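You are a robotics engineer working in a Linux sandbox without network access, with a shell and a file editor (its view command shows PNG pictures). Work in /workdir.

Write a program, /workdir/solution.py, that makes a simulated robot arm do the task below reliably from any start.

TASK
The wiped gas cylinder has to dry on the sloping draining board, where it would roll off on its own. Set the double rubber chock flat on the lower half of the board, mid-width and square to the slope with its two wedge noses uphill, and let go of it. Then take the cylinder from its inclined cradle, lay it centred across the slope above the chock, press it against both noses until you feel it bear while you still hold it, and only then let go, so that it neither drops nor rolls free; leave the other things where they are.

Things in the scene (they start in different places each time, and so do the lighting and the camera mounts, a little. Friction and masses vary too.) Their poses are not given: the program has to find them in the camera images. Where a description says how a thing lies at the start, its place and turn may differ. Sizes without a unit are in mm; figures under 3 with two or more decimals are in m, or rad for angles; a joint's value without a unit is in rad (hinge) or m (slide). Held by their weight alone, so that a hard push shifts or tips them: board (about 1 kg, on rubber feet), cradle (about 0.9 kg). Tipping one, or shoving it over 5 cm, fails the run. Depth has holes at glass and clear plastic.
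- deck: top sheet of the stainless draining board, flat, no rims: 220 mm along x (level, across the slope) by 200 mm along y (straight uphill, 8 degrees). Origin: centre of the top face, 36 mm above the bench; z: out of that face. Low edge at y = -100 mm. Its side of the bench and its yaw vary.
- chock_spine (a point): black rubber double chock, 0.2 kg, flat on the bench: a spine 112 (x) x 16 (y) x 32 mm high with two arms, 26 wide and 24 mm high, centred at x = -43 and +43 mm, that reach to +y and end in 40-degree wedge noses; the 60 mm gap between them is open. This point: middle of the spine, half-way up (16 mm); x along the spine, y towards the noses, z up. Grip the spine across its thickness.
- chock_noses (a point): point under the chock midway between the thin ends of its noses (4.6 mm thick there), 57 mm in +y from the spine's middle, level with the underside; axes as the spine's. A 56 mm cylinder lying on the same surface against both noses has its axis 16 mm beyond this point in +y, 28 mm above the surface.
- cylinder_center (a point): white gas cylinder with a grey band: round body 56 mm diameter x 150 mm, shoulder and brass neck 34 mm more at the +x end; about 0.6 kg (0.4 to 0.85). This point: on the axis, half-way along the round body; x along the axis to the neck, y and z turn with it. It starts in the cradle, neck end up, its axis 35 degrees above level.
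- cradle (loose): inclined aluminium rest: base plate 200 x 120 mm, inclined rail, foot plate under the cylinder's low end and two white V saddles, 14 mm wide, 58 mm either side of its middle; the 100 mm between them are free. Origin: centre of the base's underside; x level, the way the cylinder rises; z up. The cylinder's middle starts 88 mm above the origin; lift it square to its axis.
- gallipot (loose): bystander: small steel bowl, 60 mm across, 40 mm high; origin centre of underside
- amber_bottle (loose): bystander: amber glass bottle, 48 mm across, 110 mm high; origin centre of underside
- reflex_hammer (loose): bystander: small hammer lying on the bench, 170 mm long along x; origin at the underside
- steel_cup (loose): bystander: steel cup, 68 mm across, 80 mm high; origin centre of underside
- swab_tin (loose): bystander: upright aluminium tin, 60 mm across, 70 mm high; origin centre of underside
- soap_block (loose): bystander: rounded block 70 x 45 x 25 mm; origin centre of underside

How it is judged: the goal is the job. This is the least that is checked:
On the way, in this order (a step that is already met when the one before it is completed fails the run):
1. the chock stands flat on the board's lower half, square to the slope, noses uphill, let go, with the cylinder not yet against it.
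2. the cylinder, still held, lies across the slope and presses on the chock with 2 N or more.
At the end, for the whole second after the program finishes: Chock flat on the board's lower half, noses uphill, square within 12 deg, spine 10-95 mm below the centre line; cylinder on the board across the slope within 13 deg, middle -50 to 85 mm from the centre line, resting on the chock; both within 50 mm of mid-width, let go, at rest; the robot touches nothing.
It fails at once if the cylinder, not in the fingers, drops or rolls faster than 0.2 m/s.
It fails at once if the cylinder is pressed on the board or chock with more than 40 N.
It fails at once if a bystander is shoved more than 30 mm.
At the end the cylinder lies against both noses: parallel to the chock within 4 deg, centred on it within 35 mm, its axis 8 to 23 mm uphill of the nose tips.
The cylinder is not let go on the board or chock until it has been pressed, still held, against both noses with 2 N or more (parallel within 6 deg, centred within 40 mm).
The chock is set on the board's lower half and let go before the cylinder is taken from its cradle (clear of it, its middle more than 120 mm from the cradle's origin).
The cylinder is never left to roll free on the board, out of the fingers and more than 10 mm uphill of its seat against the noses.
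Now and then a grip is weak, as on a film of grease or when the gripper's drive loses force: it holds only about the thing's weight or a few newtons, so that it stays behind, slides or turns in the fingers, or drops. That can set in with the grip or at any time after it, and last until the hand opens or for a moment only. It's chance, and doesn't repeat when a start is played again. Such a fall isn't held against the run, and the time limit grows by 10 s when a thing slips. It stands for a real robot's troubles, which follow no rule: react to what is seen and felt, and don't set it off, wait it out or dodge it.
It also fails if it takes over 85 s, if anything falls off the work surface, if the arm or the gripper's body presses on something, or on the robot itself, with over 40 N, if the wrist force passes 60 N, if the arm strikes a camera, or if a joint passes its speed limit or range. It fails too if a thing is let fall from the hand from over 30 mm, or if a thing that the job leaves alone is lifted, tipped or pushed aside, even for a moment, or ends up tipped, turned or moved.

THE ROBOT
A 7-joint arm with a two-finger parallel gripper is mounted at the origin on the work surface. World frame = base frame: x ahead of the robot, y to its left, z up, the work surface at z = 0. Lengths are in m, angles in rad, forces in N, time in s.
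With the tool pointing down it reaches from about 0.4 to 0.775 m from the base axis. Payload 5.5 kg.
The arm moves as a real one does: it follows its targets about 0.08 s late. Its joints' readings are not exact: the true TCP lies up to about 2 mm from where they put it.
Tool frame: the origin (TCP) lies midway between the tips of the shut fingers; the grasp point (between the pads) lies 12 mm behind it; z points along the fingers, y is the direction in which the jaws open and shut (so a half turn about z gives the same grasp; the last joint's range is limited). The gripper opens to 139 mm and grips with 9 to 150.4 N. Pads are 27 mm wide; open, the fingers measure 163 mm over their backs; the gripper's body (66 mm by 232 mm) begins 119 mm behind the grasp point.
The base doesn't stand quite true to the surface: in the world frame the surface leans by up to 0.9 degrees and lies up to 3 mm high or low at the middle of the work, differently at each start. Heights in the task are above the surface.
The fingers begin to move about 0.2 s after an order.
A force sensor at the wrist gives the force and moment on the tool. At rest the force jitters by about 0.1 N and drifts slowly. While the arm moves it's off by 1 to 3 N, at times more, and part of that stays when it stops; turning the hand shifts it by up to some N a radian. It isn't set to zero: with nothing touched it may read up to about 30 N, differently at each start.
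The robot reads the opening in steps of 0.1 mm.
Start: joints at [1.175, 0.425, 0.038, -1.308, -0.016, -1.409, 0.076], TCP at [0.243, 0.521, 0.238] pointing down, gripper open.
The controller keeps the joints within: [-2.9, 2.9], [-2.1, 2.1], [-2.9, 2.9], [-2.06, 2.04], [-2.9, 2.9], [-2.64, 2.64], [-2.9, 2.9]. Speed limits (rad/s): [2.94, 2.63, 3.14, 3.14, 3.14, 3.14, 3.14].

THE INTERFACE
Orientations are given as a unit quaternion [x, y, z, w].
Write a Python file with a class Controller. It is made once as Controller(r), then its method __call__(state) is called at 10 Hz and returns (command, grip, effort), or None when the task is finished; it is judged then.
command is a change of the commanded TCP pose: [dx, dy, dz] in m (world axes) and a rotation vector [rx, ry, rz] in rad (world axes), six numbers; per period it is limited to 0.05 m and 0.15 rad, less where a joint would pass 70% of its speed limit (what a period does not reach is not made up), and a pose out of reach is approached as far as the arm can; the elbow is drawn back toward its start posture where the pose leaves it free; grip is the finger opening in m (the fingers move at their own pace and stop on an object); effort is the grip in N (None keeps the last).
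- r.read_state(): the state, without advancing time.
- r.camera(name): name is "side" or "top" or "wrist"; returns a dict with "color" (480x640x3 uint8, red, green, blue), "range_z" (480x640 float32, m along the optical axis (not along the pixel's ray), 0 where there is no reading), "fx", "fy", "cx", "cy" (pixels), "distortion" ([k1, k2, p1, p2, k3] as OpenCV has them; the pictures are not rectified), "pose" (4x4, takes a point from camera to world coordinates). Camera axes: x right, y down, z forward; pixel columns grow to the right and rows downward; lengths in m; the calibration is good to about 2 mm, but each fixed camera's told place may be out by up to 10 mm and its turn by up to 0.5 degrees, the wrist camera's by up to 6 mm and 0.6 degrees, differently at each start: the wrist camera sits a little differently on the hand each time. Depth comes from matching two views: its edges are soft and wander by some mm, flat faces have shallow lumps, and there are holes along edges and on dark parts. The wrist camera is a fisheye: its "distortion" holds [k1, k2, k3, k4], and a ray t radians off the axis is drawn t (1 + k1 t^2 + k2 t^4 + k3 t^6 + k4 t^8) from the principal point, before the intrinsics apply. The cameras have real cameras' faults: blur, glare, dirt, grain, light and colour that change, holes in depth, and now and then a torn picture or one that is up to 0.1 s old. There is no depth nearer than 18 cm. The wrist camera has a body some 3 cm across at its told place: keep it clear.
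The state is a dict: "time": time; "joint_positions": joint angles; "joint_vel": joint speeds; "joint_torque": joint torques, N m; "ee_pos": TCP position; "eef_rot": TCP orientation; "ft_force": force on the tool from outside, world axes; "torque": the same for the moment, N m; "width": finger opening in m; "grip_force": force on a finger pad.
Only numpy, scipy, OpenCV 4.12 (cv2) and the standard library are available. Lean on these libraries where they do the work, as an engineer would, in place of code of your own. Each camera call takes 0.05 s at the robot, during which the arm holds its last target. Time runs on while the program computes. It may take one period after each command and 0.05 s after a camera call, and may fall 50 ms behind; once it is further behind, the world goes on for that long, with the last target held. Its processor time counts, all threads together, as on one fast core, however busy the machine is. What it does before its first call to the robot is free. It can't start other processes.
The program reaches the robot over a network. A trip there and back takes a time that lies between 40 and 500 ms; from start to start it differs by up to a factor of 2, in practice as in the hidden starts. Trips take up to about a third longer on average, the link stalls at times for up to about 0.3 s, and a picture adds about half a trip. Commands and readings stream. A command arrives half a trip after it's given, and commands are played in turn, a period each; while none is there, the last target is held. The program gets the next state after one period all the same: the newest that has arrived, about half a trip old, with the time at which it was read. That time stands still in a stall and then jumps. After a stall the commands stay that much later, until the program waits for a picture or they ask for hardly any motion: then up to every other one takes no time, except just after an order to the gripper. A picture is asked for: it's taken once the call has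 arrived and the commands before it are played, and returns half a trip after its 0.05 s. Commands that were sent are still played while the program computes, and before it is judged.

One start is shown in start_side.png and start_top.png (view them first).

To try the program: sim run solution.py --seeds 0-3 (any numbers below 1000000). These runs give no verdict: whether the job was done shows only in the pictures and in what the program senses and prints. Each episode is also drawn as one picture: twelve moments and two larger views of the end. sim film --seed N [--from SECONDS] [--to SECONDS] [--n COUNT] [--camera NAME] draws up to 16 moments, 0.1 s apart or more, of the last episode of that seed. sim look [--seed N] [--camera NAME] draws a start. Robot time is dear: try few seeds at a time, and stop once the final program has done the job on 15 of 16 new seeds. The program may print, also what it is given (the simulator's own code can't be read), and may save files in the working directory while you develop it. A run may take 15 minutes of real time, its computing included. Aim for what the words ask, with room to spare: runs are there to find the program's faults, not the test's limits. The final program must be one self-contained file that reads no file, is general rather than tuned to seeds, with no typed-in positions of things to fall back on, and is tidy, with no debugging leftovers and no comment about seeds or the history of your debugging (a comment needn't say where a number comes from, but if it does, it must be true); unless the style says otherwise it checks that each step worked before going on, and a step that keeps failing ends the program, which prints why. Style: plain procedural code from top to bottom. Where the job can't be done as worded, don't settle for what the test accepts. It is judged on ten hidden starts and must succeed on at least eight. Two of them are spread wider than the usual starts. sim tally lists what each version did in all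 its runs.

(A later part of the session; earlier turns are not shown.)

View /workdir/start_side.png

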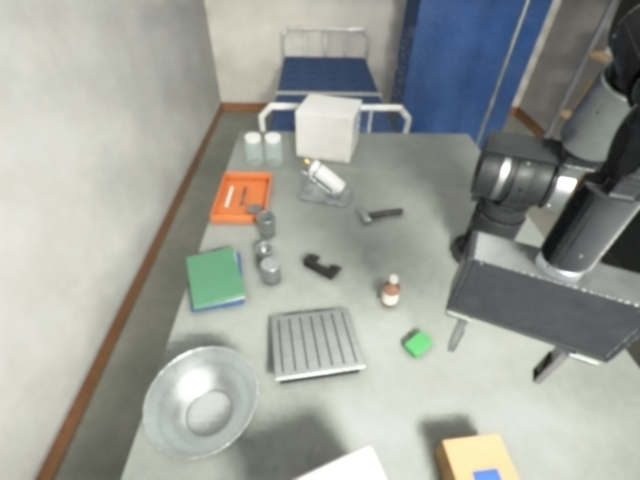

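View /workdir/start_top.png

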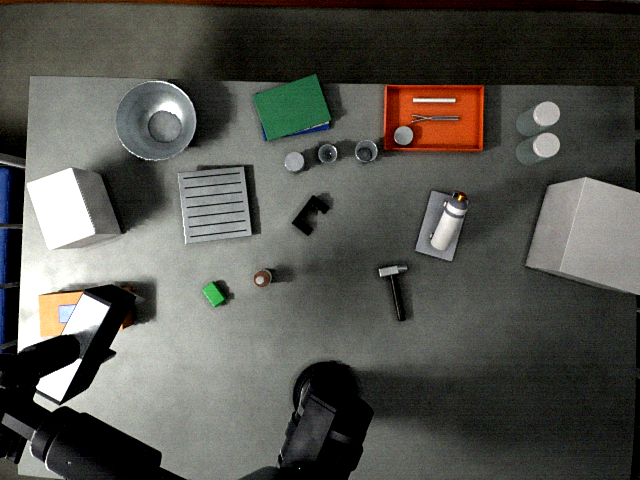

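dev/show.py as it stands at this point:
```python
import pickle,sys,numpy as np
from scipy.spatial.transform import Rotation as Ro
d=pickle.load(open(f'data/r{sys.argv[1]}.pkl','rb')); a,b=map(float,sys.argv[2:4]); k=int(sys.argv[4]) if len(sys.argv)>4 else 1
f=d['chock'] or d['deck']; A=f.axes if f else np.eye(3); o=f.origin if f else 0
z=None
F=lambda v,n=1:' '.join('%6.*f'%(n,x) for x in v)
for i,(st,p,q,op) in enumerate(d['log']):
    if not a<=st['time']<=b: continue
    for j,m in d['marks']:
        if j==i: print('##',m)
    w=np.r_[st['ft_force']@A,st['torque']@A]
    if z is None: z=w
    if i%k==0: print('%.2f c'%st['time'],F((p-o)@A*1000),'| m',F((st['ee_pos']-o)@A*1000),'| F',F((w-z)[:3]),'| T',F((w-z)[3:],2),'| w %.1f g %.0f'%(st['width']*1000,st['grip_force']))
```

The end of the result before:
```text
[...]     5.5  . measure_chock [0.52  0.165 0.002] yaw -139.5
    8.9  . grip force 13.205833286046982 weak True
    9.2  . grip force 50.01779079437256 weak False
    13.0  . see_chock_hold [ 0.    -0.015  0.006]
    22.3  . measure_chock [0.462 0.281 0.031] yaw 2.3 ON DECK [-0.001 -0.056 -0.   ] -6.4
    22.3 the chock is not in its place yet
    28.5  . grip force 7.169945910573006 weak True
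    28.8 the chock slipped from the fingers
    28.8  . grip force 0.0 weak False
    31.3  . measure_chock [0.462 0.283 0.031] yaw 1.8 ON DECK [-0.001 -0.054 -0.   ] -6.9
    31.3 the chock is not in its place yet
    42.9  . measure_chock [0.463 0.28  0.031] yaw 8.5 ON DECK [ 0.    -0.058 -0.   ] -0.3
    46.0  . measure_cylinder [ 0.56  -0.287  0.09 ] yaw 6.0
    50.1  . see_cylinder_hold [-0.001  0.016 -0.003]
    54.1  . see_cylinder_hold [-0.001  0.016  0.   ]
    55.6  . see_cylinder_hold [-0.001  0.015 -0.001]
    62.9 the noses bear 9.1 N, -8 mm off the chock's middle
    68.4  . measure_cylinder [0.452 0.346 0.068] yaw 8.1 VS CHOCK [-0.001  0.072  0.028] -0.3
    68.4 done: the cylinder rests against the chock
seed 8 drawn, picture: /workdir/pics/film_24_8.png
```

```bash
cd /workdir; python3 dev/show.py 8 8.2 10.5; python3 dev/show.py 8 12.5 20 2;  python3 dev/show.py 8 27.3 29.3; python3 dev/show.py 2 25.3 29.2 2; python3 dev/show.py 2 31.3 40.5
```

```bash
cd /workdir; python3 dev/show.py 6 36.5 54
```

```text
## > grasp
## > set_fingers
8.25 c   39.1 -123.4   -2.5 | m   39.1 -123.2   -2.3 | F    0.0    0.0    0.0 | T   0.00   0.00   0.00 | w 42.0 g 0
8.35 c   39.1 -123.4   -2.5 | m   39.2 -123.0   -2.4 | F    0.1    0.2    0.0 | T  -0.00   0.01  -0.00 | w 42.0 g 0
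8.44 c   39.1 -123.4   -2.5 | m   39.1 -122.9   -2.5 | F    0.1    0.2    0.1 | T  -0.00   0.00   0.00 | w 42.0 g 0
8.55 c   39.1 -123.4   -2.5 | m   39.0 -123.0   -2.4 | F    0.0    0.3    0.2 | T  -0.01   0.01  -0.01 | w 39.9 g 0
8.65 c   39.1 -123.4   -2.5 | m   39.2 -123.0   -2.2 | F    0.5   -1.1    1.3 | T  -1.26  -0.67   0.13 | w 17.2 g 4
8.75 c   39.1 -123.4   -2.5 | m   39.2 -123.0   -2.1 | F    0.1    0.2   -1.6 | T   0.03   0.01  -0.01 | w 15.7 g 50
## > travel
8.85 c   39.0 -122.9    1.3 | m   39.2 -123.0   -2.0 | F    0.1   -0.0   -1.7 | T   0.02   0.02  -0.01 | w 15.7 g 50
## 8.9  . grip force 13.205833286046982 weak True
8.95 c   39.0 -121.5   11.3 | m   39.3 -123.0   -2.0 | F   -0.1    0.1   -1.4 | T   0.05   0.10  -0.02 | w 16.0 g 13
9.05 c   38.9 -119.6   25.4 | m   39.0 -123.0   -0.8 | F    0.8   -0.0   -1.9 | T  -0.01  -0.08   0.02 | w 16.0 g 13
## 9.2  . grip force 50.01779079437256 weak False
9.15 c   38.7 -117.3   41.6 | m   37.7 -122.4    5.7 | F   -0.6   -0.8   -2.6 | T   0.02   0.08  -0.01 | w 15.6 g 50
9.25 c   38.6 -115.1   57.8 | m   38.3 -120.4   18.8 | F   -0.9    1.9   -2.9 | T   0.03   0.02  -0.01 | w 15.6 g 50
9.35 c   38.5 -113.1   71.9 | m   39.3 -117.9   35.4 | F    0.7    0.7   -1.8 | T   0.02   0.00  -0.00 | w 15.6 g 50
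9.45 c   38.5 -111.8   81.9 | m   39.7 -115.5   52.5 | F   -1.1   -0.3   -3.3 | T   0.01   0.03  -0.01 | w 15.6 g 50
9.55 c   38.4 -111.2   85.7 | m   39.8 -113.2   68.0 | F   -2.0    1.0   -0.9 | T   0.02   0.03  -0.01 | w 15.6 g 50
9.65 c   38.3 -110.8   85.6 | m   40.0 -111.4   80.2 | F   -0.8   -0.6   -0.4 | T   0.02   0.05  -0.01 | w 15.6 g 50
9.75 c   38.1 -109.4   85.4 | m   40.0 -110.7   86.0 | F    0.9    0.2   -0.2 | T   0.02  -0.02  -0.00 | w 15.6 g 50
9.85 c   37.6 -107.3   85.1 | m   39.0 -110.5   86.8 | F   -0.2   -0.3   -1.8 | T  -0.01   0.08  -0.02 | w 15.6 g 50
9.95 c   37.0 -104.4   84.7 | m   39.1 -109.7   86.3 | F    1.0    0.1   -0.6 | T   0.01  -0.02  -0.00 | w 15.6 g 50
10.05 c   36.2 -100.8   84.2 | m   38.0 -108.3   85.1 | F    0.7   -0.1   -2.5 | T  -0.02   0.03  -0.01 | w 15.6 g 50
10.15 c   35.3  -96.7   83.6 | m   36.8 -106.0   84.5 | F   -0.0    0.0   -1.5 | T  -0.03   0.02  -0.00 | w 15.6 g 50
10.25 c   34.2  -92.0   83.0 | m   36.0 -102.9   84.2 | F    1.7   -0.0   -1.2 | T  -0.05   0.01  -0.00 | w 15.6 g 50
10.35 c   32.9  -86.8   82.2 | m   35.2  -99.1   83.8 | F    1.3    0.0   -2.2 | T  -0.08   0.01  -0.01 | w 15.6 g 50
10.45 c   31.5  -81.3   81.5 | m   34.2  -94.7   83.2 | F    0.2   -0.6   -1.9 | T  -0.11   0.01  -0.01 | w 15.6 g 50
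12.65 c   -0.8    8.1   68.8 | m   -1.0    7.6   69.4 | F   -0.2   -0.1    0.7 | T  -0.00  -0.02   0.00 | w 15.6 g 50
## 13.0  . see_chock_hold [ 0.    -0.015  0.006]
12.85 c   -0.7    7.5   65.8 | m   -0.3    8.4   69.9 | F    0.3   -0.3    0.8 | T   0.00  -0.02   0.00 | w 15.6 g 50
13.23 c   -0.5    4.0   48.3 | m    0.3    8.6   68.6 | F   -0.0   -0.2    0.9 | T   0.03  -0.02   0.00 | w 15.6 g 50
13.43 c   -0.3    0.5   30.8 | m    0.5    5.4   53.8 | F   -0.4    0.1    1.3 | T   0.01  -0.02   0.00 | w 15.6 g 50
13.63 c   -0.2   -0.1   27.8 | m   -0.8    1.2   33.5 | F    1.0   -0.6    0.8 | T  -0.02  -0.02   0.00 | w 15.6 g 50
13.82 c   -0.2   -0.1   27.8 | m   -0.8   -0.1   27.3 | F    0.3    0.3    0.9 | T   0.00  -0.03   0.00 | w 15.6 g 50
## > touch_down
## > tare
14.03 c   -0.2   -0.1   27.8 | m   -0.3    0.1   27.9 | F    0.3    0.5    1.0 | T   0.01  -0.01   0.00 | w 15.6 g 50
## > creep
14.23 c   -0.2   -0.1   27.5 | m    0.7    0.5   28.8 | F    0.3   -0.1    0.6 | T   0.00  -0.00   0.00 | w 15.6 g 50
14.43 c   -0.2   -0.1   26.9 | m    0.6    0.5   28.7 | F    0.4   -0.2    0.6 | T   0.01  -0.01   0.00 | w 15.6 g 50
14.63 c   -0.2   -0.1   26.3 | m   -0.0    0.2   27.6 | F    0.3   -0.0    0.4 | T  -0.00  -0.01   0.00 | w 15.6 g 50
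14.75 c   -0.2   -0.1   26.0 | m   -0.2    0.2   27.2 | F    0.3   -0.0    0.5 | T   0.00  -0.01   0.00 | w 15.6 g 50
15.03 c   -0.2   -0.1   25.4 | m   -0.3    0.2   26.6 | F    0.2    0.0    0.8 | T   0.01  -0.02   0.00 | w 15.6 g 50
15.23 c   -0.2   -0.1   24.8 | m   -0.0    0.2   26.3 | F    0.1   -0.0    0.7 | T   0.00  -0.01   0.01 | w 15.6 g 50
15.43 c   -0.2   -0.1   24.2 | m   -0.0    0.2   25.6 | F   -0.0    0.1    0.7 | T   0.00  -0.01   0.00 | w 15.6 g 50
15.63 c   -0.2   -0.1   23.6 | m    0.0    0.3   25.0 | F    0.3    0.1    1.0 | T  -0.00  -0.00   0.00 | w 15.6 g 50
15.83 c   -0.2   -0.1   23.0 | m    0.1    0.3   24.5 | F    0.1   -0.2    0.8 | T   0.00  -0.01   0.00 | w 15.6 g 50
16.03 c   -0.2   -0.1   22.4 | m    0.1    0.3   23.9 | F    0.2   -0.2    0.8 | T  -0.00  -0.01   0.00 | w 15.6 g 50
16.23 c   -0.2   -0.1   21.8 | m    0.1    0.3   23.3 | F    0.2   -0.2    0.8 | T  -0.00  -0.01   0.01 | w 15.6 g 50
16.43 c   -0.2   -0.1   21.2 | m    0.1    0.3   22.7 | F    0.0   -0.1    0.4 | T   0.00  -0.01   0.01 | w 15.6 g 50
16.63 c   -0.2   -0.1   20.6 | m    0.1    0.3   22.1 | F    0.1    0.0    0.7 | T   0.00  -0.01   0.00 | w 15.6 g 50
16.83 c   -0.2   -0.1   20.0 | m    0.1    0.3   21.5 | F    0.2   -0.1    0.8 | T   0.00  -0.01  -0.01 | w 15.6 g 50
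17.03 c   -0.2   -0.1   19.4 | m    0.1    0.3   20.9 | F    0.1   -0.0    0.9 | T   0.00  -0.02   0.01 | w 15.6 g 50
17.23 c   -0.2   -0.1   18.8 | m    0.1    0.3   20.3 | F   -0.0    0.1    1.1 | T  -0.01  -0.01   0.00 | w 15.6 g 50
17.43 c   -0.2   -0.1   18.2 | m    0.1    0.2   19.7 | F    0.4    0.0    0.9 | T  -0.00  -0.01   0.00 | w 15.6 g 50
17.62 c   -0.2   -0.1   17.6 | m    0.1    0.3   19.1 | F   -0.0    0.1    0.7 | T   0.00  -0.02   0.00 | w 15.6 g 50
17.83 c   -0.2   -0.1   17.0 | m    0.1    0.3   18.5 | F    0.2    0.2    0.6 | T  -0.00  -0.01   0.00 | w 15.6 g 50
18.03 c   -0.2   -0.1   16.4 | m    0.1    0.3   17.9 | F    0.2    0.0    0.8 | T   0.01  -0.01   0.00 | w 15.6 g 50
18.23 c   -0.2   -0.1   15.8 | m    0.1    0.3   17.3 | F    0.2   -0.2    0.8 | T  -0.00  -0.01   0.00 | w 15.6 g 50
18.43 c   -0.2   -0.1   15.2 | m    0.1    0.3   16.7 | F    0.3   -0.3    0.6 | T   0.00  -0.01   0.00 | w 15.6 g 50
18.63 c   -0.2   -0.1   14.6 | m    0.1    0.3   16.1 | F    0.4   -0.1    0.7 | T  -0.01  -0.02   0.01 | w 15.6 g 50
18.83 c   -0.2   -0.1   14.0 | m    0.1    0.2   15.5 | F    0.3   -0.1    1.1 | T  -0.01   0.01   0.00 | w 15.6 g 50
## > set_fingers
19.02 c   -0.2   -0.1   14.9 | m    0.0    0.1   15.1 | F   -2.6   -0.6   10.9 | T   0.08   0.63   0.01 | w 15.6 g 50
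19.23 c   -0.2   -0.1   14.9 | m    0.1    0.1   15.1 | F   -2.4   -0.5    5.9 | T  -0.03   0.67   0.03 | w 15.6 g 50
19.43 c   -0.2   -0.1   14.9 | m    0.5    0.4   15.3 | F    0.1    0.3    2.9 | T   0.10  -0.02   0.00 | w 23.7 g 0
19.63 c   -0.2   -0.1   14.9 | m    0.6    0.5   15.5 | F   -0.0    0.4    2.7 | T   0.10  -0.01  -0.00 | w 41.6 g 0
## > travel
19.83 c   -0.4    2.2   31.8 | m    0.4    0.4   15.6 | F   -0.1    0.4    2.6 | T   0.09  -0.01   0.00 | w 42.0 g 0
27.36 c   -1.3    1.4    9.2 | m   -1.5    1.6   18.1 | F    0.0    0.0    0.0 | T   0.00   0.00   0.00 | w 42.0 g 0
27.46 c   -1.3    1.4    9.2 | m   -1.5    1.5   12.7 | F   -0.9    0.9   -0.3 | T  -0.01  -0.00   0.01 | w 42.0 g 0
27.56 c   -1.3    1.4    9.2 | m   -1.5    1.5    9.8 | F   -0.8    0.6   -0.4 | T  -0.00   0.01  -0.00 | w 42.0 g 0
27.66 c   -1.3    1.4    9.2 | m   -1.4    1.4    9.0 | F   -1.2    0.4   -0.0 | T  -0.00   0.00   0.01 | w 42.0 g 0
## > grasp
## > set_fingers
27.76 c   -1.3    1.4    9.2 | m   -1.4    1.4    8.9 | F   -1.2    0.4   -0.2 | T  -0.01   0.00  -0.00 | w 42.0 g 0
27.86 c   -1.3    1.4    9.2 | m   -1.2    1.6    9.3 | F   -1.2    0.4    0.2 | T  -0.00  -0.00   0.00 | w 42.0 g 0
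27.96 c   -1.3    1.4    9.2 | m   -1.0    1.7    9.7 | F   -1.2    0.3    0.2 | T  -0.00   0.01   0.00 | w 42.0 g 0
28.06 c   -1.3    1.4    9.2 | m   -1.0    1.7    9.8 | F   -1.0    0.2    0.0 | T   0.00   0.01   0.00 | w 39.9 g 0
28.16 c   -1.3    1.4    9.2 | m   -1.0    1.7    9.7 | F   -1.9   -3.8    0.9 | T  -1.26   0.27   0.06 | w 17.2 g 2
28.26 c   -1.3    1.4    9.2 | m   -1.1    1.7    9.7 | F   -1.2    0.2    0.7 | T  -0.08   0.05  -0.02 | w 15.7 g 50
## > travel
28.36 c   -1.3    1.8   12.5 | m   -1.0    1.7    9.7 | F   -1.2   -0.6    0.9 | T  -0.24   0.00   0.04 | w 15.7 g 50
## 28.5  . grip force 7.169945910573006 weak True
28.46 c   -1.4    3.0   21.0 | m   -1.0    1.7    9.7 | F   -1.0    0.1    0.2 | T  -0.14  -0.01   0.04 | w 16.0 g 7
28.56 c   -1.5    4.6   32.6 | m   -0.9    1.7   10.8 | F    0.1    0.3   -1.8 | T   0.07  -0.12   0.01 | w 16.0 g 7
28.66 c   -1.6    6.4   45.2 | m   -2.4    2.0   16.2 | F   -0.8   -0.7   -2.9 | T  -0.31   0.07   0.00 | w 16.0 g 7
28.76 c   -1.7    8.0   56.8 | m   -1.9    3.6   27.2 | F   -1.2   -2.1   -1.3 | T  -0.26   0.03   0.01 | w 15.7 g 7
## 28.8 the chock slipped from the fingers
## > set_fingers
## 28.8  . grip force 0.0 weak False
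28.83 c   -1.7    8.0   56.8 | m   -1.1    5.6   37.4 | F   -1.5    0.9    0.1 | T  -0.00  -0.01   0.00 | w 4.7 g 0
28.96 c   -1.7    8.0   56.8 | m   -0.6    8.3   53.7 | F   -0.9    0.6    1.9 | T   0.01   0.04  -0.00 | w 0.4 g 0
## > travel
29.06 c   -1.7    8.6   61.0 | m    0.6    9.6   60.3 | F   -0.3    0.1    1.5 | T   0.05  -0.06   0.00 | w 0.4 g 0
29.16 c   -1.8   10.1   72.1 | m    0.2    9.4   59.5 | F   -0.7    0.6    0.4 | T   0.00  -0.01   0.00 | w 2.5 g 0
29.26 c   -1.9   12.3   88.1 | m   -2.0    8.4   59.1 | F   -1.3   -0.0   -1.2 | T  -0.03   0.02   0.00 | w 25.3 g 0
25.52 c  224.1 -340.7  118.2 | m  232.2 -340.2  106.9 | F    0.0    0.0    0.0 | T   0.00   0.00   0.00 | w 55.1 g 90
25.72 c  212.0 -341.4  136.3 | m  225.8 -339.8  111.2 | F   -1.5   -1.3   -2.9 | T  -0.17   0.86  -0.09 | w 55.1 g 90
## > travel
25.92 c  209.7 -341.0  143.8 | m  214.6 -341.9  134.2 | F   -0.8   -1.6   -2.1 | T  -0.20   0.70  -0.11 | w 55.1 g 90
26.12 c  209.7 -337.1  169.6 | m  209.2 -342.1  143.2 | F   -2.5   -1.8   -2.0 | T  -0.22   0.86  -0.13 | w 55.1 g 90
26.31 c  209.7 -331.9  204.2 | m  207.8 -338.9  158.0 | F   -2.9   -1.6   -3.7 | T  -0.21   0.87  -0.11 | w 55.1 g 90
26.51 c  209.7 -328.0  230.0 | m  209.1 -333.3  194.1 | F   -2.0   -1.0   -1.7 | T  -0.17   0.71  -0.09 | w 55.1 g 90
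26.72 c  209.4 -322.2  233.2 | m  209.7 -328.6  225.7 | F   -2.1    0.0   -1.1 | T  -0.15   0.67  -0.09 | w 55.1 g 90
26.92 c  205.4 -284.5  227.6 | m  209.4 -326.1  233.7 | F   -3.1   -2.5   -2.2 | T  -0.36   0.77  -0.22 | w 55.1 g 90
27.12 c  193.3 -221.1  218.1 | m  205.1 -298.3  227.0 | F   -2.7   -2.5   -4.5 | T  -0.44   0.61  -0.25 | w 55.1 g 90
27.32 c  169.0 -145.5  206.7 | m  196.7 -238.4  219.6 | F   -0.1   -0.3   -3.3 | T  -0.28   0.27  -0.11 | w 55.1 g 90
27.52 c  132.3  -70.4  195.5 | m  174.3 -162.9  207.9 | F   -0.5   -0.4   -3.3 | T  -0.17  -0.05   0.00 | w 55.1 g 90
27.72 c   88.0   -6.1  185.8 | m  140.5  -86.2  196.7 | F   -1.2    2.3   -1.3 | T  -0.04  -0.48   0.09 | w 55.1 g 90
27.92 c   44.6   41.4  178.7 | m   97.8  -18.5  188.0 | F   -2.1    0.5   -3.5 | T   0.00  -0.84   0.14 | w 55.1 g 90
28.12 c   11.8   70.3  174.4 | m   53.7   32.5  180.2 | F   -3.5   -0.2   -0.7 | T   0.05  -1.12   0.19 | w 55.1 g 90
28.32 c   -0.9   80.2  172.9 | m   18.2   65.1  175.2 | F   -2.5   -0.9   -1.0 | T   0.02  -1.36   0.21 | w 55.1 g 90
28.52 c   -0.9   80.2  172.9 | m    0.5   79.5  173.0 | F   -2.0    0.8   -2.3 | T   0.01  -1.48   0.22 | w 55.1 g 90
28.72 c   -0.9   80.2  172.9 | m   -0.3   79.6  173.1 | F   -0.9   -1.2   -1.7 | T  -0.18  -1.65   0.23 | w 55.1 g 90
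## 29.0  . see_cylinder_hold [-0.     0.015  0.039]
29.15 c   -0.8   79.9  157.8 | m   -0.7   80.0  172.9 | F   -1.9   -0.8   -1.8 | T  -0.14  -1.63   0.23 | w 55.1 g 90
31.38 c    0.2   77.0   16.7 | m    0.5   77.3   22.1 | F    0.0    0.0    0.0 | T   0.00   0.00   0.00 | w 55.1 g 90
31.48 c    0.2   77.0   16.1 | m    0.2   77.1   19.4 | F   -0.6    0.2   -0.7 | T  -0.01   0.01  -0.01 | w 55.1 g 90
31.57 c    0.2   77.0   16.1 | m    0.2   77.0   17.3 | F   -0.3   -0.7   -1.1 | T  -0.00  -0.00  -0.01 | w 55.1 g 90
31.68 c    0.2   77.0   16.1 | m    0.2   76.9   16.1 | F   -0.3    0.0   -0.4 | T  -0.01   0.00  -0.01 | w 55.1 g 90
## > touch_down
## > tare
31.77 c    0.2   77.0   16.1 | m    0.1   76.9   15.9 | F   -0.3   -0.1   -0.5 | T  -0.00   0.01  -0.00 | w 55.1 g 90
31.88 c    0.2   77.0   16.1 | m    0.0   76.8   16.0 | F   -0.5   -0.1   -0.6 | T  -0.00   0.00  -0.01 | w 55.1 g 90
31.98 c    0.2   77.0   16.1 | m   -0.1   76.7   16.0 | F   -0.2    0.1   -0.5 | T   0.01  -0.02  -0.01 | w 55.1 g 90
## > creep
32.07 c    0.2   77.0   15.9 | m   -0.0   76.7   16.0 | F   -0.4    0.0   -0.5 | T  -0.01   0.01  -0.01 | w 55.1 g 90
32.17 c    0.2   77.0   15.7 | m    0.3   76.9   16.0 | F   -0.4    0.2   -0.6 | T  -0.01   0.00  -0.01 | w 55.1 g 90
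32.27 c    0.2   77.0   15.5 | m    0.4   77.0   15.9 | F   -0.3    0.1   -0.4 | T  -0.01  -0.00  -0.01 | w 55.1 g 90
32.38 c    0.2   77.0   15.3 | m    0.3   77.0   15.7 | F   -0.4    0.3   -0.4 | T  -0.00   0.00  -0.02 | w 55.1 g 90
32.48 c    0.2   77.0   15.1 | m    0.2   76.9   15.5 | F   -0.4    0.1   -0.4 | T  -0.00  -0.00  -0.01 | w 55.1 g 90
32.58 c    0.2   77.0   14.9 | m    0.2   76.9   15.3 | F   -0.5   -0.0   -0.4 | T   0.01  -0.01  -0.01 | w 55.1 g 90
32.67 c    0.2   77.0   14.7 | m    0.1   76.9   15.2 | F   -0.5   -0.0   -0.5 | T  -0.00   0.00  -0.01 | w 55.1 g 90
32.77 c    0.2   77.0   14.5 | m    0.0   76.9   15.1 | F   -0.4   -0.0   -0.2 | T  -0.01  -0.00  -0.01 | w 55.1 g 90
32.88 c    0.2   77.0   14.3 | m    0.2   76.9   14.9 | F   -0.6   -0.1   -0.5 | T  -0.00  -0.01  -0.01 | w 55.1 g 90
32.98 c    0.2   77.0   14.1 | m    0.2   76.9   14.7 | F   -0.7    0.1   -0.5 | T  -0.00  -0.01  -0.00 | w 55.1 g 90
33.08 c    0.2   77.0   13.9 | m    0.2   77.0   14.5 | F   -0.5   -0.1   -0.3 | T   0.00   0.01  -0.01 | w 55.1 g 90
33.17 c    0.2   77.0   13.7 | m    0.3   77.0   14.3 | F   -0.5   -0.1   -0.4 | T  -0.00   0.00  -0.01 | w 55.1 g 90
33.27 c    0.2   77.0   14.3 | m    0.3   77.0   14.1 | F   -0.9   -0.0    2.9 | T   0.02   0.20  -0.01 | w 55.1 g 90
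## > press_cylinder
33.38 c    0.2   77.0   14.5 | m    0.4   77.0   14.1 | F   -1.9   -0.1    7.1 | T   0.00   0.49  -0.01 | w 55.1 g 90
33.48 c    0.2   77.0   15.1 | m    0.4   77.0   14.1 | F   -2.0   -0.1    8.2 | T  -0.05   0.55  -0.01 | w 55.1 g 90
33.58 c    0.2   77.0   15.6 | m    0.5   77.0   14.1 | F   -0.7   -0.1   -0.0 | T  -0.03   0.06  -0.00 | w 55.1 g 90
33.67 c    0.2   77.0   15.9 | m    0.7   77.1   14.3 | F   -0.6   -0.2   -0.5 | T  -0.01   0.02  -0.01 | w 55.1 g 90
33.77 c    0.2   77.0   15.9 | m    0.7   77.1   14.5 | F   -0.5   -0.1   -0.3 | T   0.00  -0.02  -0.01 | w 55.1 g 90
33.88 c    0.2   77.0   15.9 | m    0.3   76.8   14.8 | F   -0.8   -0.1   -0.4 | T  -0.01   0.01  -0.01 | w 55.1 g 90
33.98 c    0.2   77.0   15.9 | m    0.2   76.7   15.1 | F   -0.0   -0.5   -0.6 | T  -0.01   0.01  -0.01 | w 55.1 g 90
## > tare
34.08 c    0.2   77.0   15.9 | m    0.3   76.8   15.4 | F   -0.1    0.1   -0.2 | T  -0.00   0.01  -0.00 | w 55.1 g 90
34.17 c    0.2   77.0   15.9 | m    0.3   76.9   15.7 | F   -0.2    0.0   -0.4 | T   0.00  -0.00  -0.01 | w 55.1 g 90
34.27 c    0.2   77.0   15.9 | m    0.3   77.0   15.8 | F   -0.2   -0.0   -0.7 | T  -0.00   0.00  -0.01 | w 55.1 g 90
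## > creep
34.38 c    0.2   76.5   15.9 | m    0.3   77.0   15.9 | F   -0.3   -0.1   -0.4 | T  -0.00   0.00  -0.01 | w 55.1 g 90
34.47 c    0.2   76.0   15.9 | m    0.4   77.0   15.9 | F   -0.2   -0.0   -0.7 | T   0.00   0.01  -0.01 | w 55.1 g 90
34.47 c    0.2   76.0   15.9 | m    0.4   77.0   15.9 | F   -0.2   -0.0   -0.7 | T   0.00   0.01  -0.01 | w 55.1 g 90
34.67 c    0.2   75.5   15.9 | m    0.5   76.8   16.1 | F   -0.2   -0.1   -0.6 | T  -0.00  -0.00  -0.02 | w 55.1 g 90
34.77 c    0.2   75.0   15.9 | m    0.5   76.6   16.1 | F   -0.2   -0.2   -0.6 | T  -0.01  -0.00  -0.01 | w 55.1 g 90
34.88 c    0.2   74.5   15.9 | m    0.6   76.4   16.2 | F   -0.3   -0.1   -0.4 | T  -0.00  -0.00  -0.01 | w 55.1 g 90
34.98 c    0.2   74.0   15.9 | m    0.6   76.2   16.2 | F   -0.3    0.1   -0.5 | T   0.01  -0.01  -0.01 | w 55.1 g 90
35.08 c    0.2   73.5   15.9 | m    0.2   75.7   16.0 | F   -0.4   -0.3   -0.9 | T  -0.00   0.00  -0.01 | w 55.1 g 90
35.17 c    0.2   73.0   15.9 | m   -0.1   75.0   15.9 | F   -0.5    0.1   -1.0 | T   0.01   0.01  -0.00 | w 55.1 g 90
35.27 c    0.2   72.5   15.9 | m   -0.2   74.2   15.8 | F   -0.0   -0.3   -0.5 | T  -0.01  -0.00  -0.00 | w 55.1 g 90
35.38 c    0.2   72.0   15.9 | m   -0.2   73.5   15.8 | F   -0.8    0.3   -0.3 | T  -0.02   0.05  -0.01 | w 55.1 g 90
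35.48 c    0.2   71.5   15.9 | m   -0.0   73.0   15.8 | F   -0.4    0.0   -0.6 | T   0.00  -0.01  -0.01 | w 55.1 g 90
35.58 c    0.2   71.0   15.9 | m    0.1   72.5   15.9 | F   -0.5   -0.1   -0.5 | T   0.00  -0.00  -0.01 | w 55.1 g 90
35.67 c    0.2   70.5   15.9 | m    0.2   72.0   15.9 | F   -0.2    0.3   -0.6 | T   0.00  -0.00  -0.00 | w 55.1 g 90
35.77 c    0.2   70.0   15.9 | m    0.3   71.6   15.9 | F    0.1    0.3   -0.2 | T   0.07   0.02  -0.03 | w 55.1 g 90
35.88 c    0.2   70.0   15.8 | m    0.3   71.3   15.9 | F   -0.4    1.9    0.3 | T   0.41   0.11  -0.05 | w 55.1 g 90
35.98 c    0.2   70.0   15.7 | m    0.3   70.9   15.9 | F   -0.4    1.6    0.2 | T   0.40   0.08  -0.03 | w 55.1 g 90
36.08 c    0.2   70.0   15.7 | m    0.3   70.2   15.9 | F   -0.5    1.5   -0.0 | T   0.37   0.05  -0.03 | w 55.1 g 90
36.17 c    0.2   70.0   15.6 | m    0.4   70.0   15.9 | F   -0.7    1.6   -0.1 | T   0.36   0.10  -0.04 | w 55.1 g 90
36.27 c    0.2   70.0   15.5 | m    0.4   69.9   16.0 | F   -1.1    1.6   -0.0 | T   0.35   0.17  -0.04 | w 55.1 g 90
36.38 c    0.2   70.0   15.4 | m    0.5   69.9   16.0 | F   -1.2    1.6    0.3 | T   0.35   0.22  -0.04 | w 55.1 g 90
36.48 c    0.2   70.0   15.4 | m    0.6   69.8   16.0 | F   -1.2    1.3    0.3 | T   0.35   0.26  -0.05 | w 55.1 g 90
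36.58 c    0.2   70.0   15.3 | m    0.7   69.7   16.0 | F   -1.3    1.5    0.4 | T   0.36   0.28  -0.05 | w 55.1 g 90
36.67 c    0.2   70.0   15.2 | m    0.7   69.7   16.0 | F   -1.1    0.9    0.5 | T   0.24   0.25  -0.06 | w 55.1 g 90
36.77 c    0.2   70.0   15.1 | m    0.8   69.7   16.0 | F   -0.7    0.7    1.4 | T   0.11   0.16  -0.03 | w 55.1 g 90
36.88 c    0.2   70.0   15.2 | m    0.8   69.8   15.8 | F   -0.1    1.4    9.6 | T   0.21   0.15  -0.02 | w 55.1 g 90
36.98 c    0.2   70.0   15.2 | m    0.7   69.9   15.7 | F    0.2    2.4   11.8 | T   0.38   0.03  -0.03 | w 55.1 g 90
37.08 c    0.2   70.0   15.4 | m    0.7   70.0   15.6 | F    0.4    2.8   15.2 | T   0.45   0.05  -0.03 | w 55.1 g 90
## 37.2 the noses bear 13.5 N, -3 mm off the chock's middle
37.17 c    0.2   70.1   15.4 | m    0.7   70.0   15.6 | F    0.0    2.4   14.6 | T   0.41   0.12  -0.03 | w 55.1 g 90
37.27 c    0.2   70.2   15.4 | m    0.7   70.0   15.6 | F    0.1    2.4   13.5 | T   0.39   0.11  -0.03 | w 55.1 g 90
37.38 c    0.2   70.3   15.4 | m    0.7   70.0   15.6 | F   -0.3    2.3   12.8 | T   0.35   0.15  -0.04 | w 55.1 g 90
37.48 c    0.2   70.4   15.3 | m    0.8   70.0   15.6 | F   -0.1    1.6   11.9 | T   0.21   0.16  -0.03 | w 55.1 g 90
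37.58 c    0.2   70.5   15.3 | m    0.7   70.1   15.6 | F    1.0    1.7    8.6 | T   0.30  -0.13  -0.02 | w 55.1 g 90
37.67 c    0.2   70.6   15.2 | m    0.7   70.3   15.4 | F    0.3    1.7    9.3 | T   0.30  -0.00  -0.03 | w 55.1 g 90
37.77 c    0.2   70.7   15.2 | m    0.7   70.4   15.3 | F    0.5    1.6    8.6 | T   0.29  -0.00  -0.03 | w 55.1 g 90
37.87 c    0.2   70.8   15.1 | m    0.7   70.5   15.2 | F    0.6    1.5    7.9 | T   0.26  -0.05  -0.03 | w 55.1 g 90
37.98 c    0.2   70.9   15.0 | m    0.6   70.6   15.2 | F    1.1    1.5    7.0 | T   0.27  -0.23  -0.01 | w 55.1 g 90
38.08 c    0.2   71.0   14.9 | m    0.6   70.7   15.1 | F    1.5    1.4    5.8 | T   0.29  -0.32  -0.02 | w 55.1 g 90
38.17 c    0.2   71.1   14.8 | m    0.5   70.8   15.1 | F    1.7    1.5    4.2 | T   0.31  -0.38  -0.01 | w 55.1 g 90
38.27 c    0.2   71.2   14.7 | m    0.4   70.9   15.0 | F    1.4    1.2    4.5 | T   0.30  -0.38  -0.01 | w 55.1 g 90
38.38 c    0.2   71.3   14.6 | m    0.3   71.0   14.9 | F    1.4    1.3    4.8 | T   0.27  -0.34  -0.00 | w 55.1 g 90
38.48 c    0.2   71.4   14.5 | m    0.3   71.0   14.8 | F    1.1    1.3    5.2 | T   0.25  -0.29  -0.01 | w 55.1 g 90
38.58 c    0.2   71.5   14.4 | m    0.3   71.1   14.8 | F    1.1    1.3    5.8 | T   0.25  -0.27  -0.01 | w 55.1 g 90
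38.67 c    0.2   71.6   14.3 | m    0.2   71.2   14.7 | F    0.9    1.3    6.2 | T   0.26  -0.27  -0.01 | w 55.1 g 90
38.77 c    0.2   71.7   14.2 | m    0.2   71.3   14.6 | F    1.1    1.5    6.5 | T   0.26  -0.27  -0.01 | w 55.1 g 90
38.88 c    0.2   71.8   14.2 | m    0.1   71.4   14.5 | F    1.2    1.5    7.0 | T   0.28  -0.30  -0.01 | w 55.1 g 90
38.98 c    0.2   71.9   14.1 | m    0.1   71.5   14.4 | F    1.4    1.5    7.2 | T   0.29  -0.32  -0.01 | w 55.1 g 90
39.08 c    0.2   72.0   14.0 | m    0.0   71.6   14.4 | F    1.3    1.6    7.7 | T   0.32  -0.35  -0.01 | w 55.1 g 90
## > set_fingers
39.17 c    0.2   72.0   14.0 | m    0.0   71.6   14.3 | F    1.1    1.7    8.0 | T   0.31  -0.32  -0.00 | w 55.1 g 90
39.27 c    0.2   72.0   14.0 | m   -0.0   71.8   14.2 | F    0.4    1.7    8.4 | T   0.28  -0.09  -0.01 | w 55.1 g 90
39.38 c    0.2   72.0   14.0 | m   -0.0   71.9   14.1 | F    0.0    1.5    9.6 | T   0.27   0.03  -0.03 | w 55.1 g 90
39.48 c    0.2   72.0   14.0 | m   -0.0   71.9   14.1 | F   -0.8    1.4   10.5 | T   0.26   0.23  -0.04 | w 55.1 g 90
39.58 c    0.2   72.0   14.0 | m    0.1   72.0   14.0 | F   -0.4    1.0    7.3 | T   0.29   0.07  -0.02 | w 61.4 g 0
39.67 c    0.2   72.0   14.0 | m    0.1   72.0   13.9 | F   -0.2    1.0    6.9 | T   0.29   0.09  -0.02 | w 75.7 g 0
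39.77 c    0.2   72.0   14.0 | m    0.1   71.9   13.9 | F   -0.2    1.0    7.1 | T   0.27   0.08  -0.02 | w 77.7 g 0
## > travel
39.88 c    0.2   72.7   18.4 | m    0.2   71.9   13.9 | F   -0.3    1.0    7.1 | T   0.28   0.09  -0.02 | w 77.9 g 0
39.98 c    0.2   74.4   30.3 | m    0.2   71.8   13.9 | F   -0.4    1.0    7.0 | T   0.27   0.09  -0.02 | w 77.9 g 0
40.08 c    0.2   77.1   47.8 | m    0.4   71.9   14.0 | F   -1.2    0.5    6.9 | T   0.24   0.13  -0.02 | w 77.9 g 0
40.17 c    0.2   80.3   69.1 | m   -0.1   72.3   16.1 | F   -0.2    0.2    4.0 | T   0.28   0.06  -0.01 | w 77.9 g 0
40.27 c    0.2   83.7   92.3 | m   -1.0   73.3   25.7 | F   -1.2    1.0    4.0 | T   0.23   0.08  -0.01 | w 77.9 g 0
40.38 c    0.2   87.2  115.5 | m   -0.3   76.3   43.1 | F    0.1    1.2    6.1 | T   0.27   0.06  -0.02 | w 77.9 g 0
40.48 c    0.2   90.4  136.8 | m    0.3   79.9   64.5 | F   -1.0    0.2    6.9 | T   0.27   0.08  -0.02 | w 77.9 g 0
```

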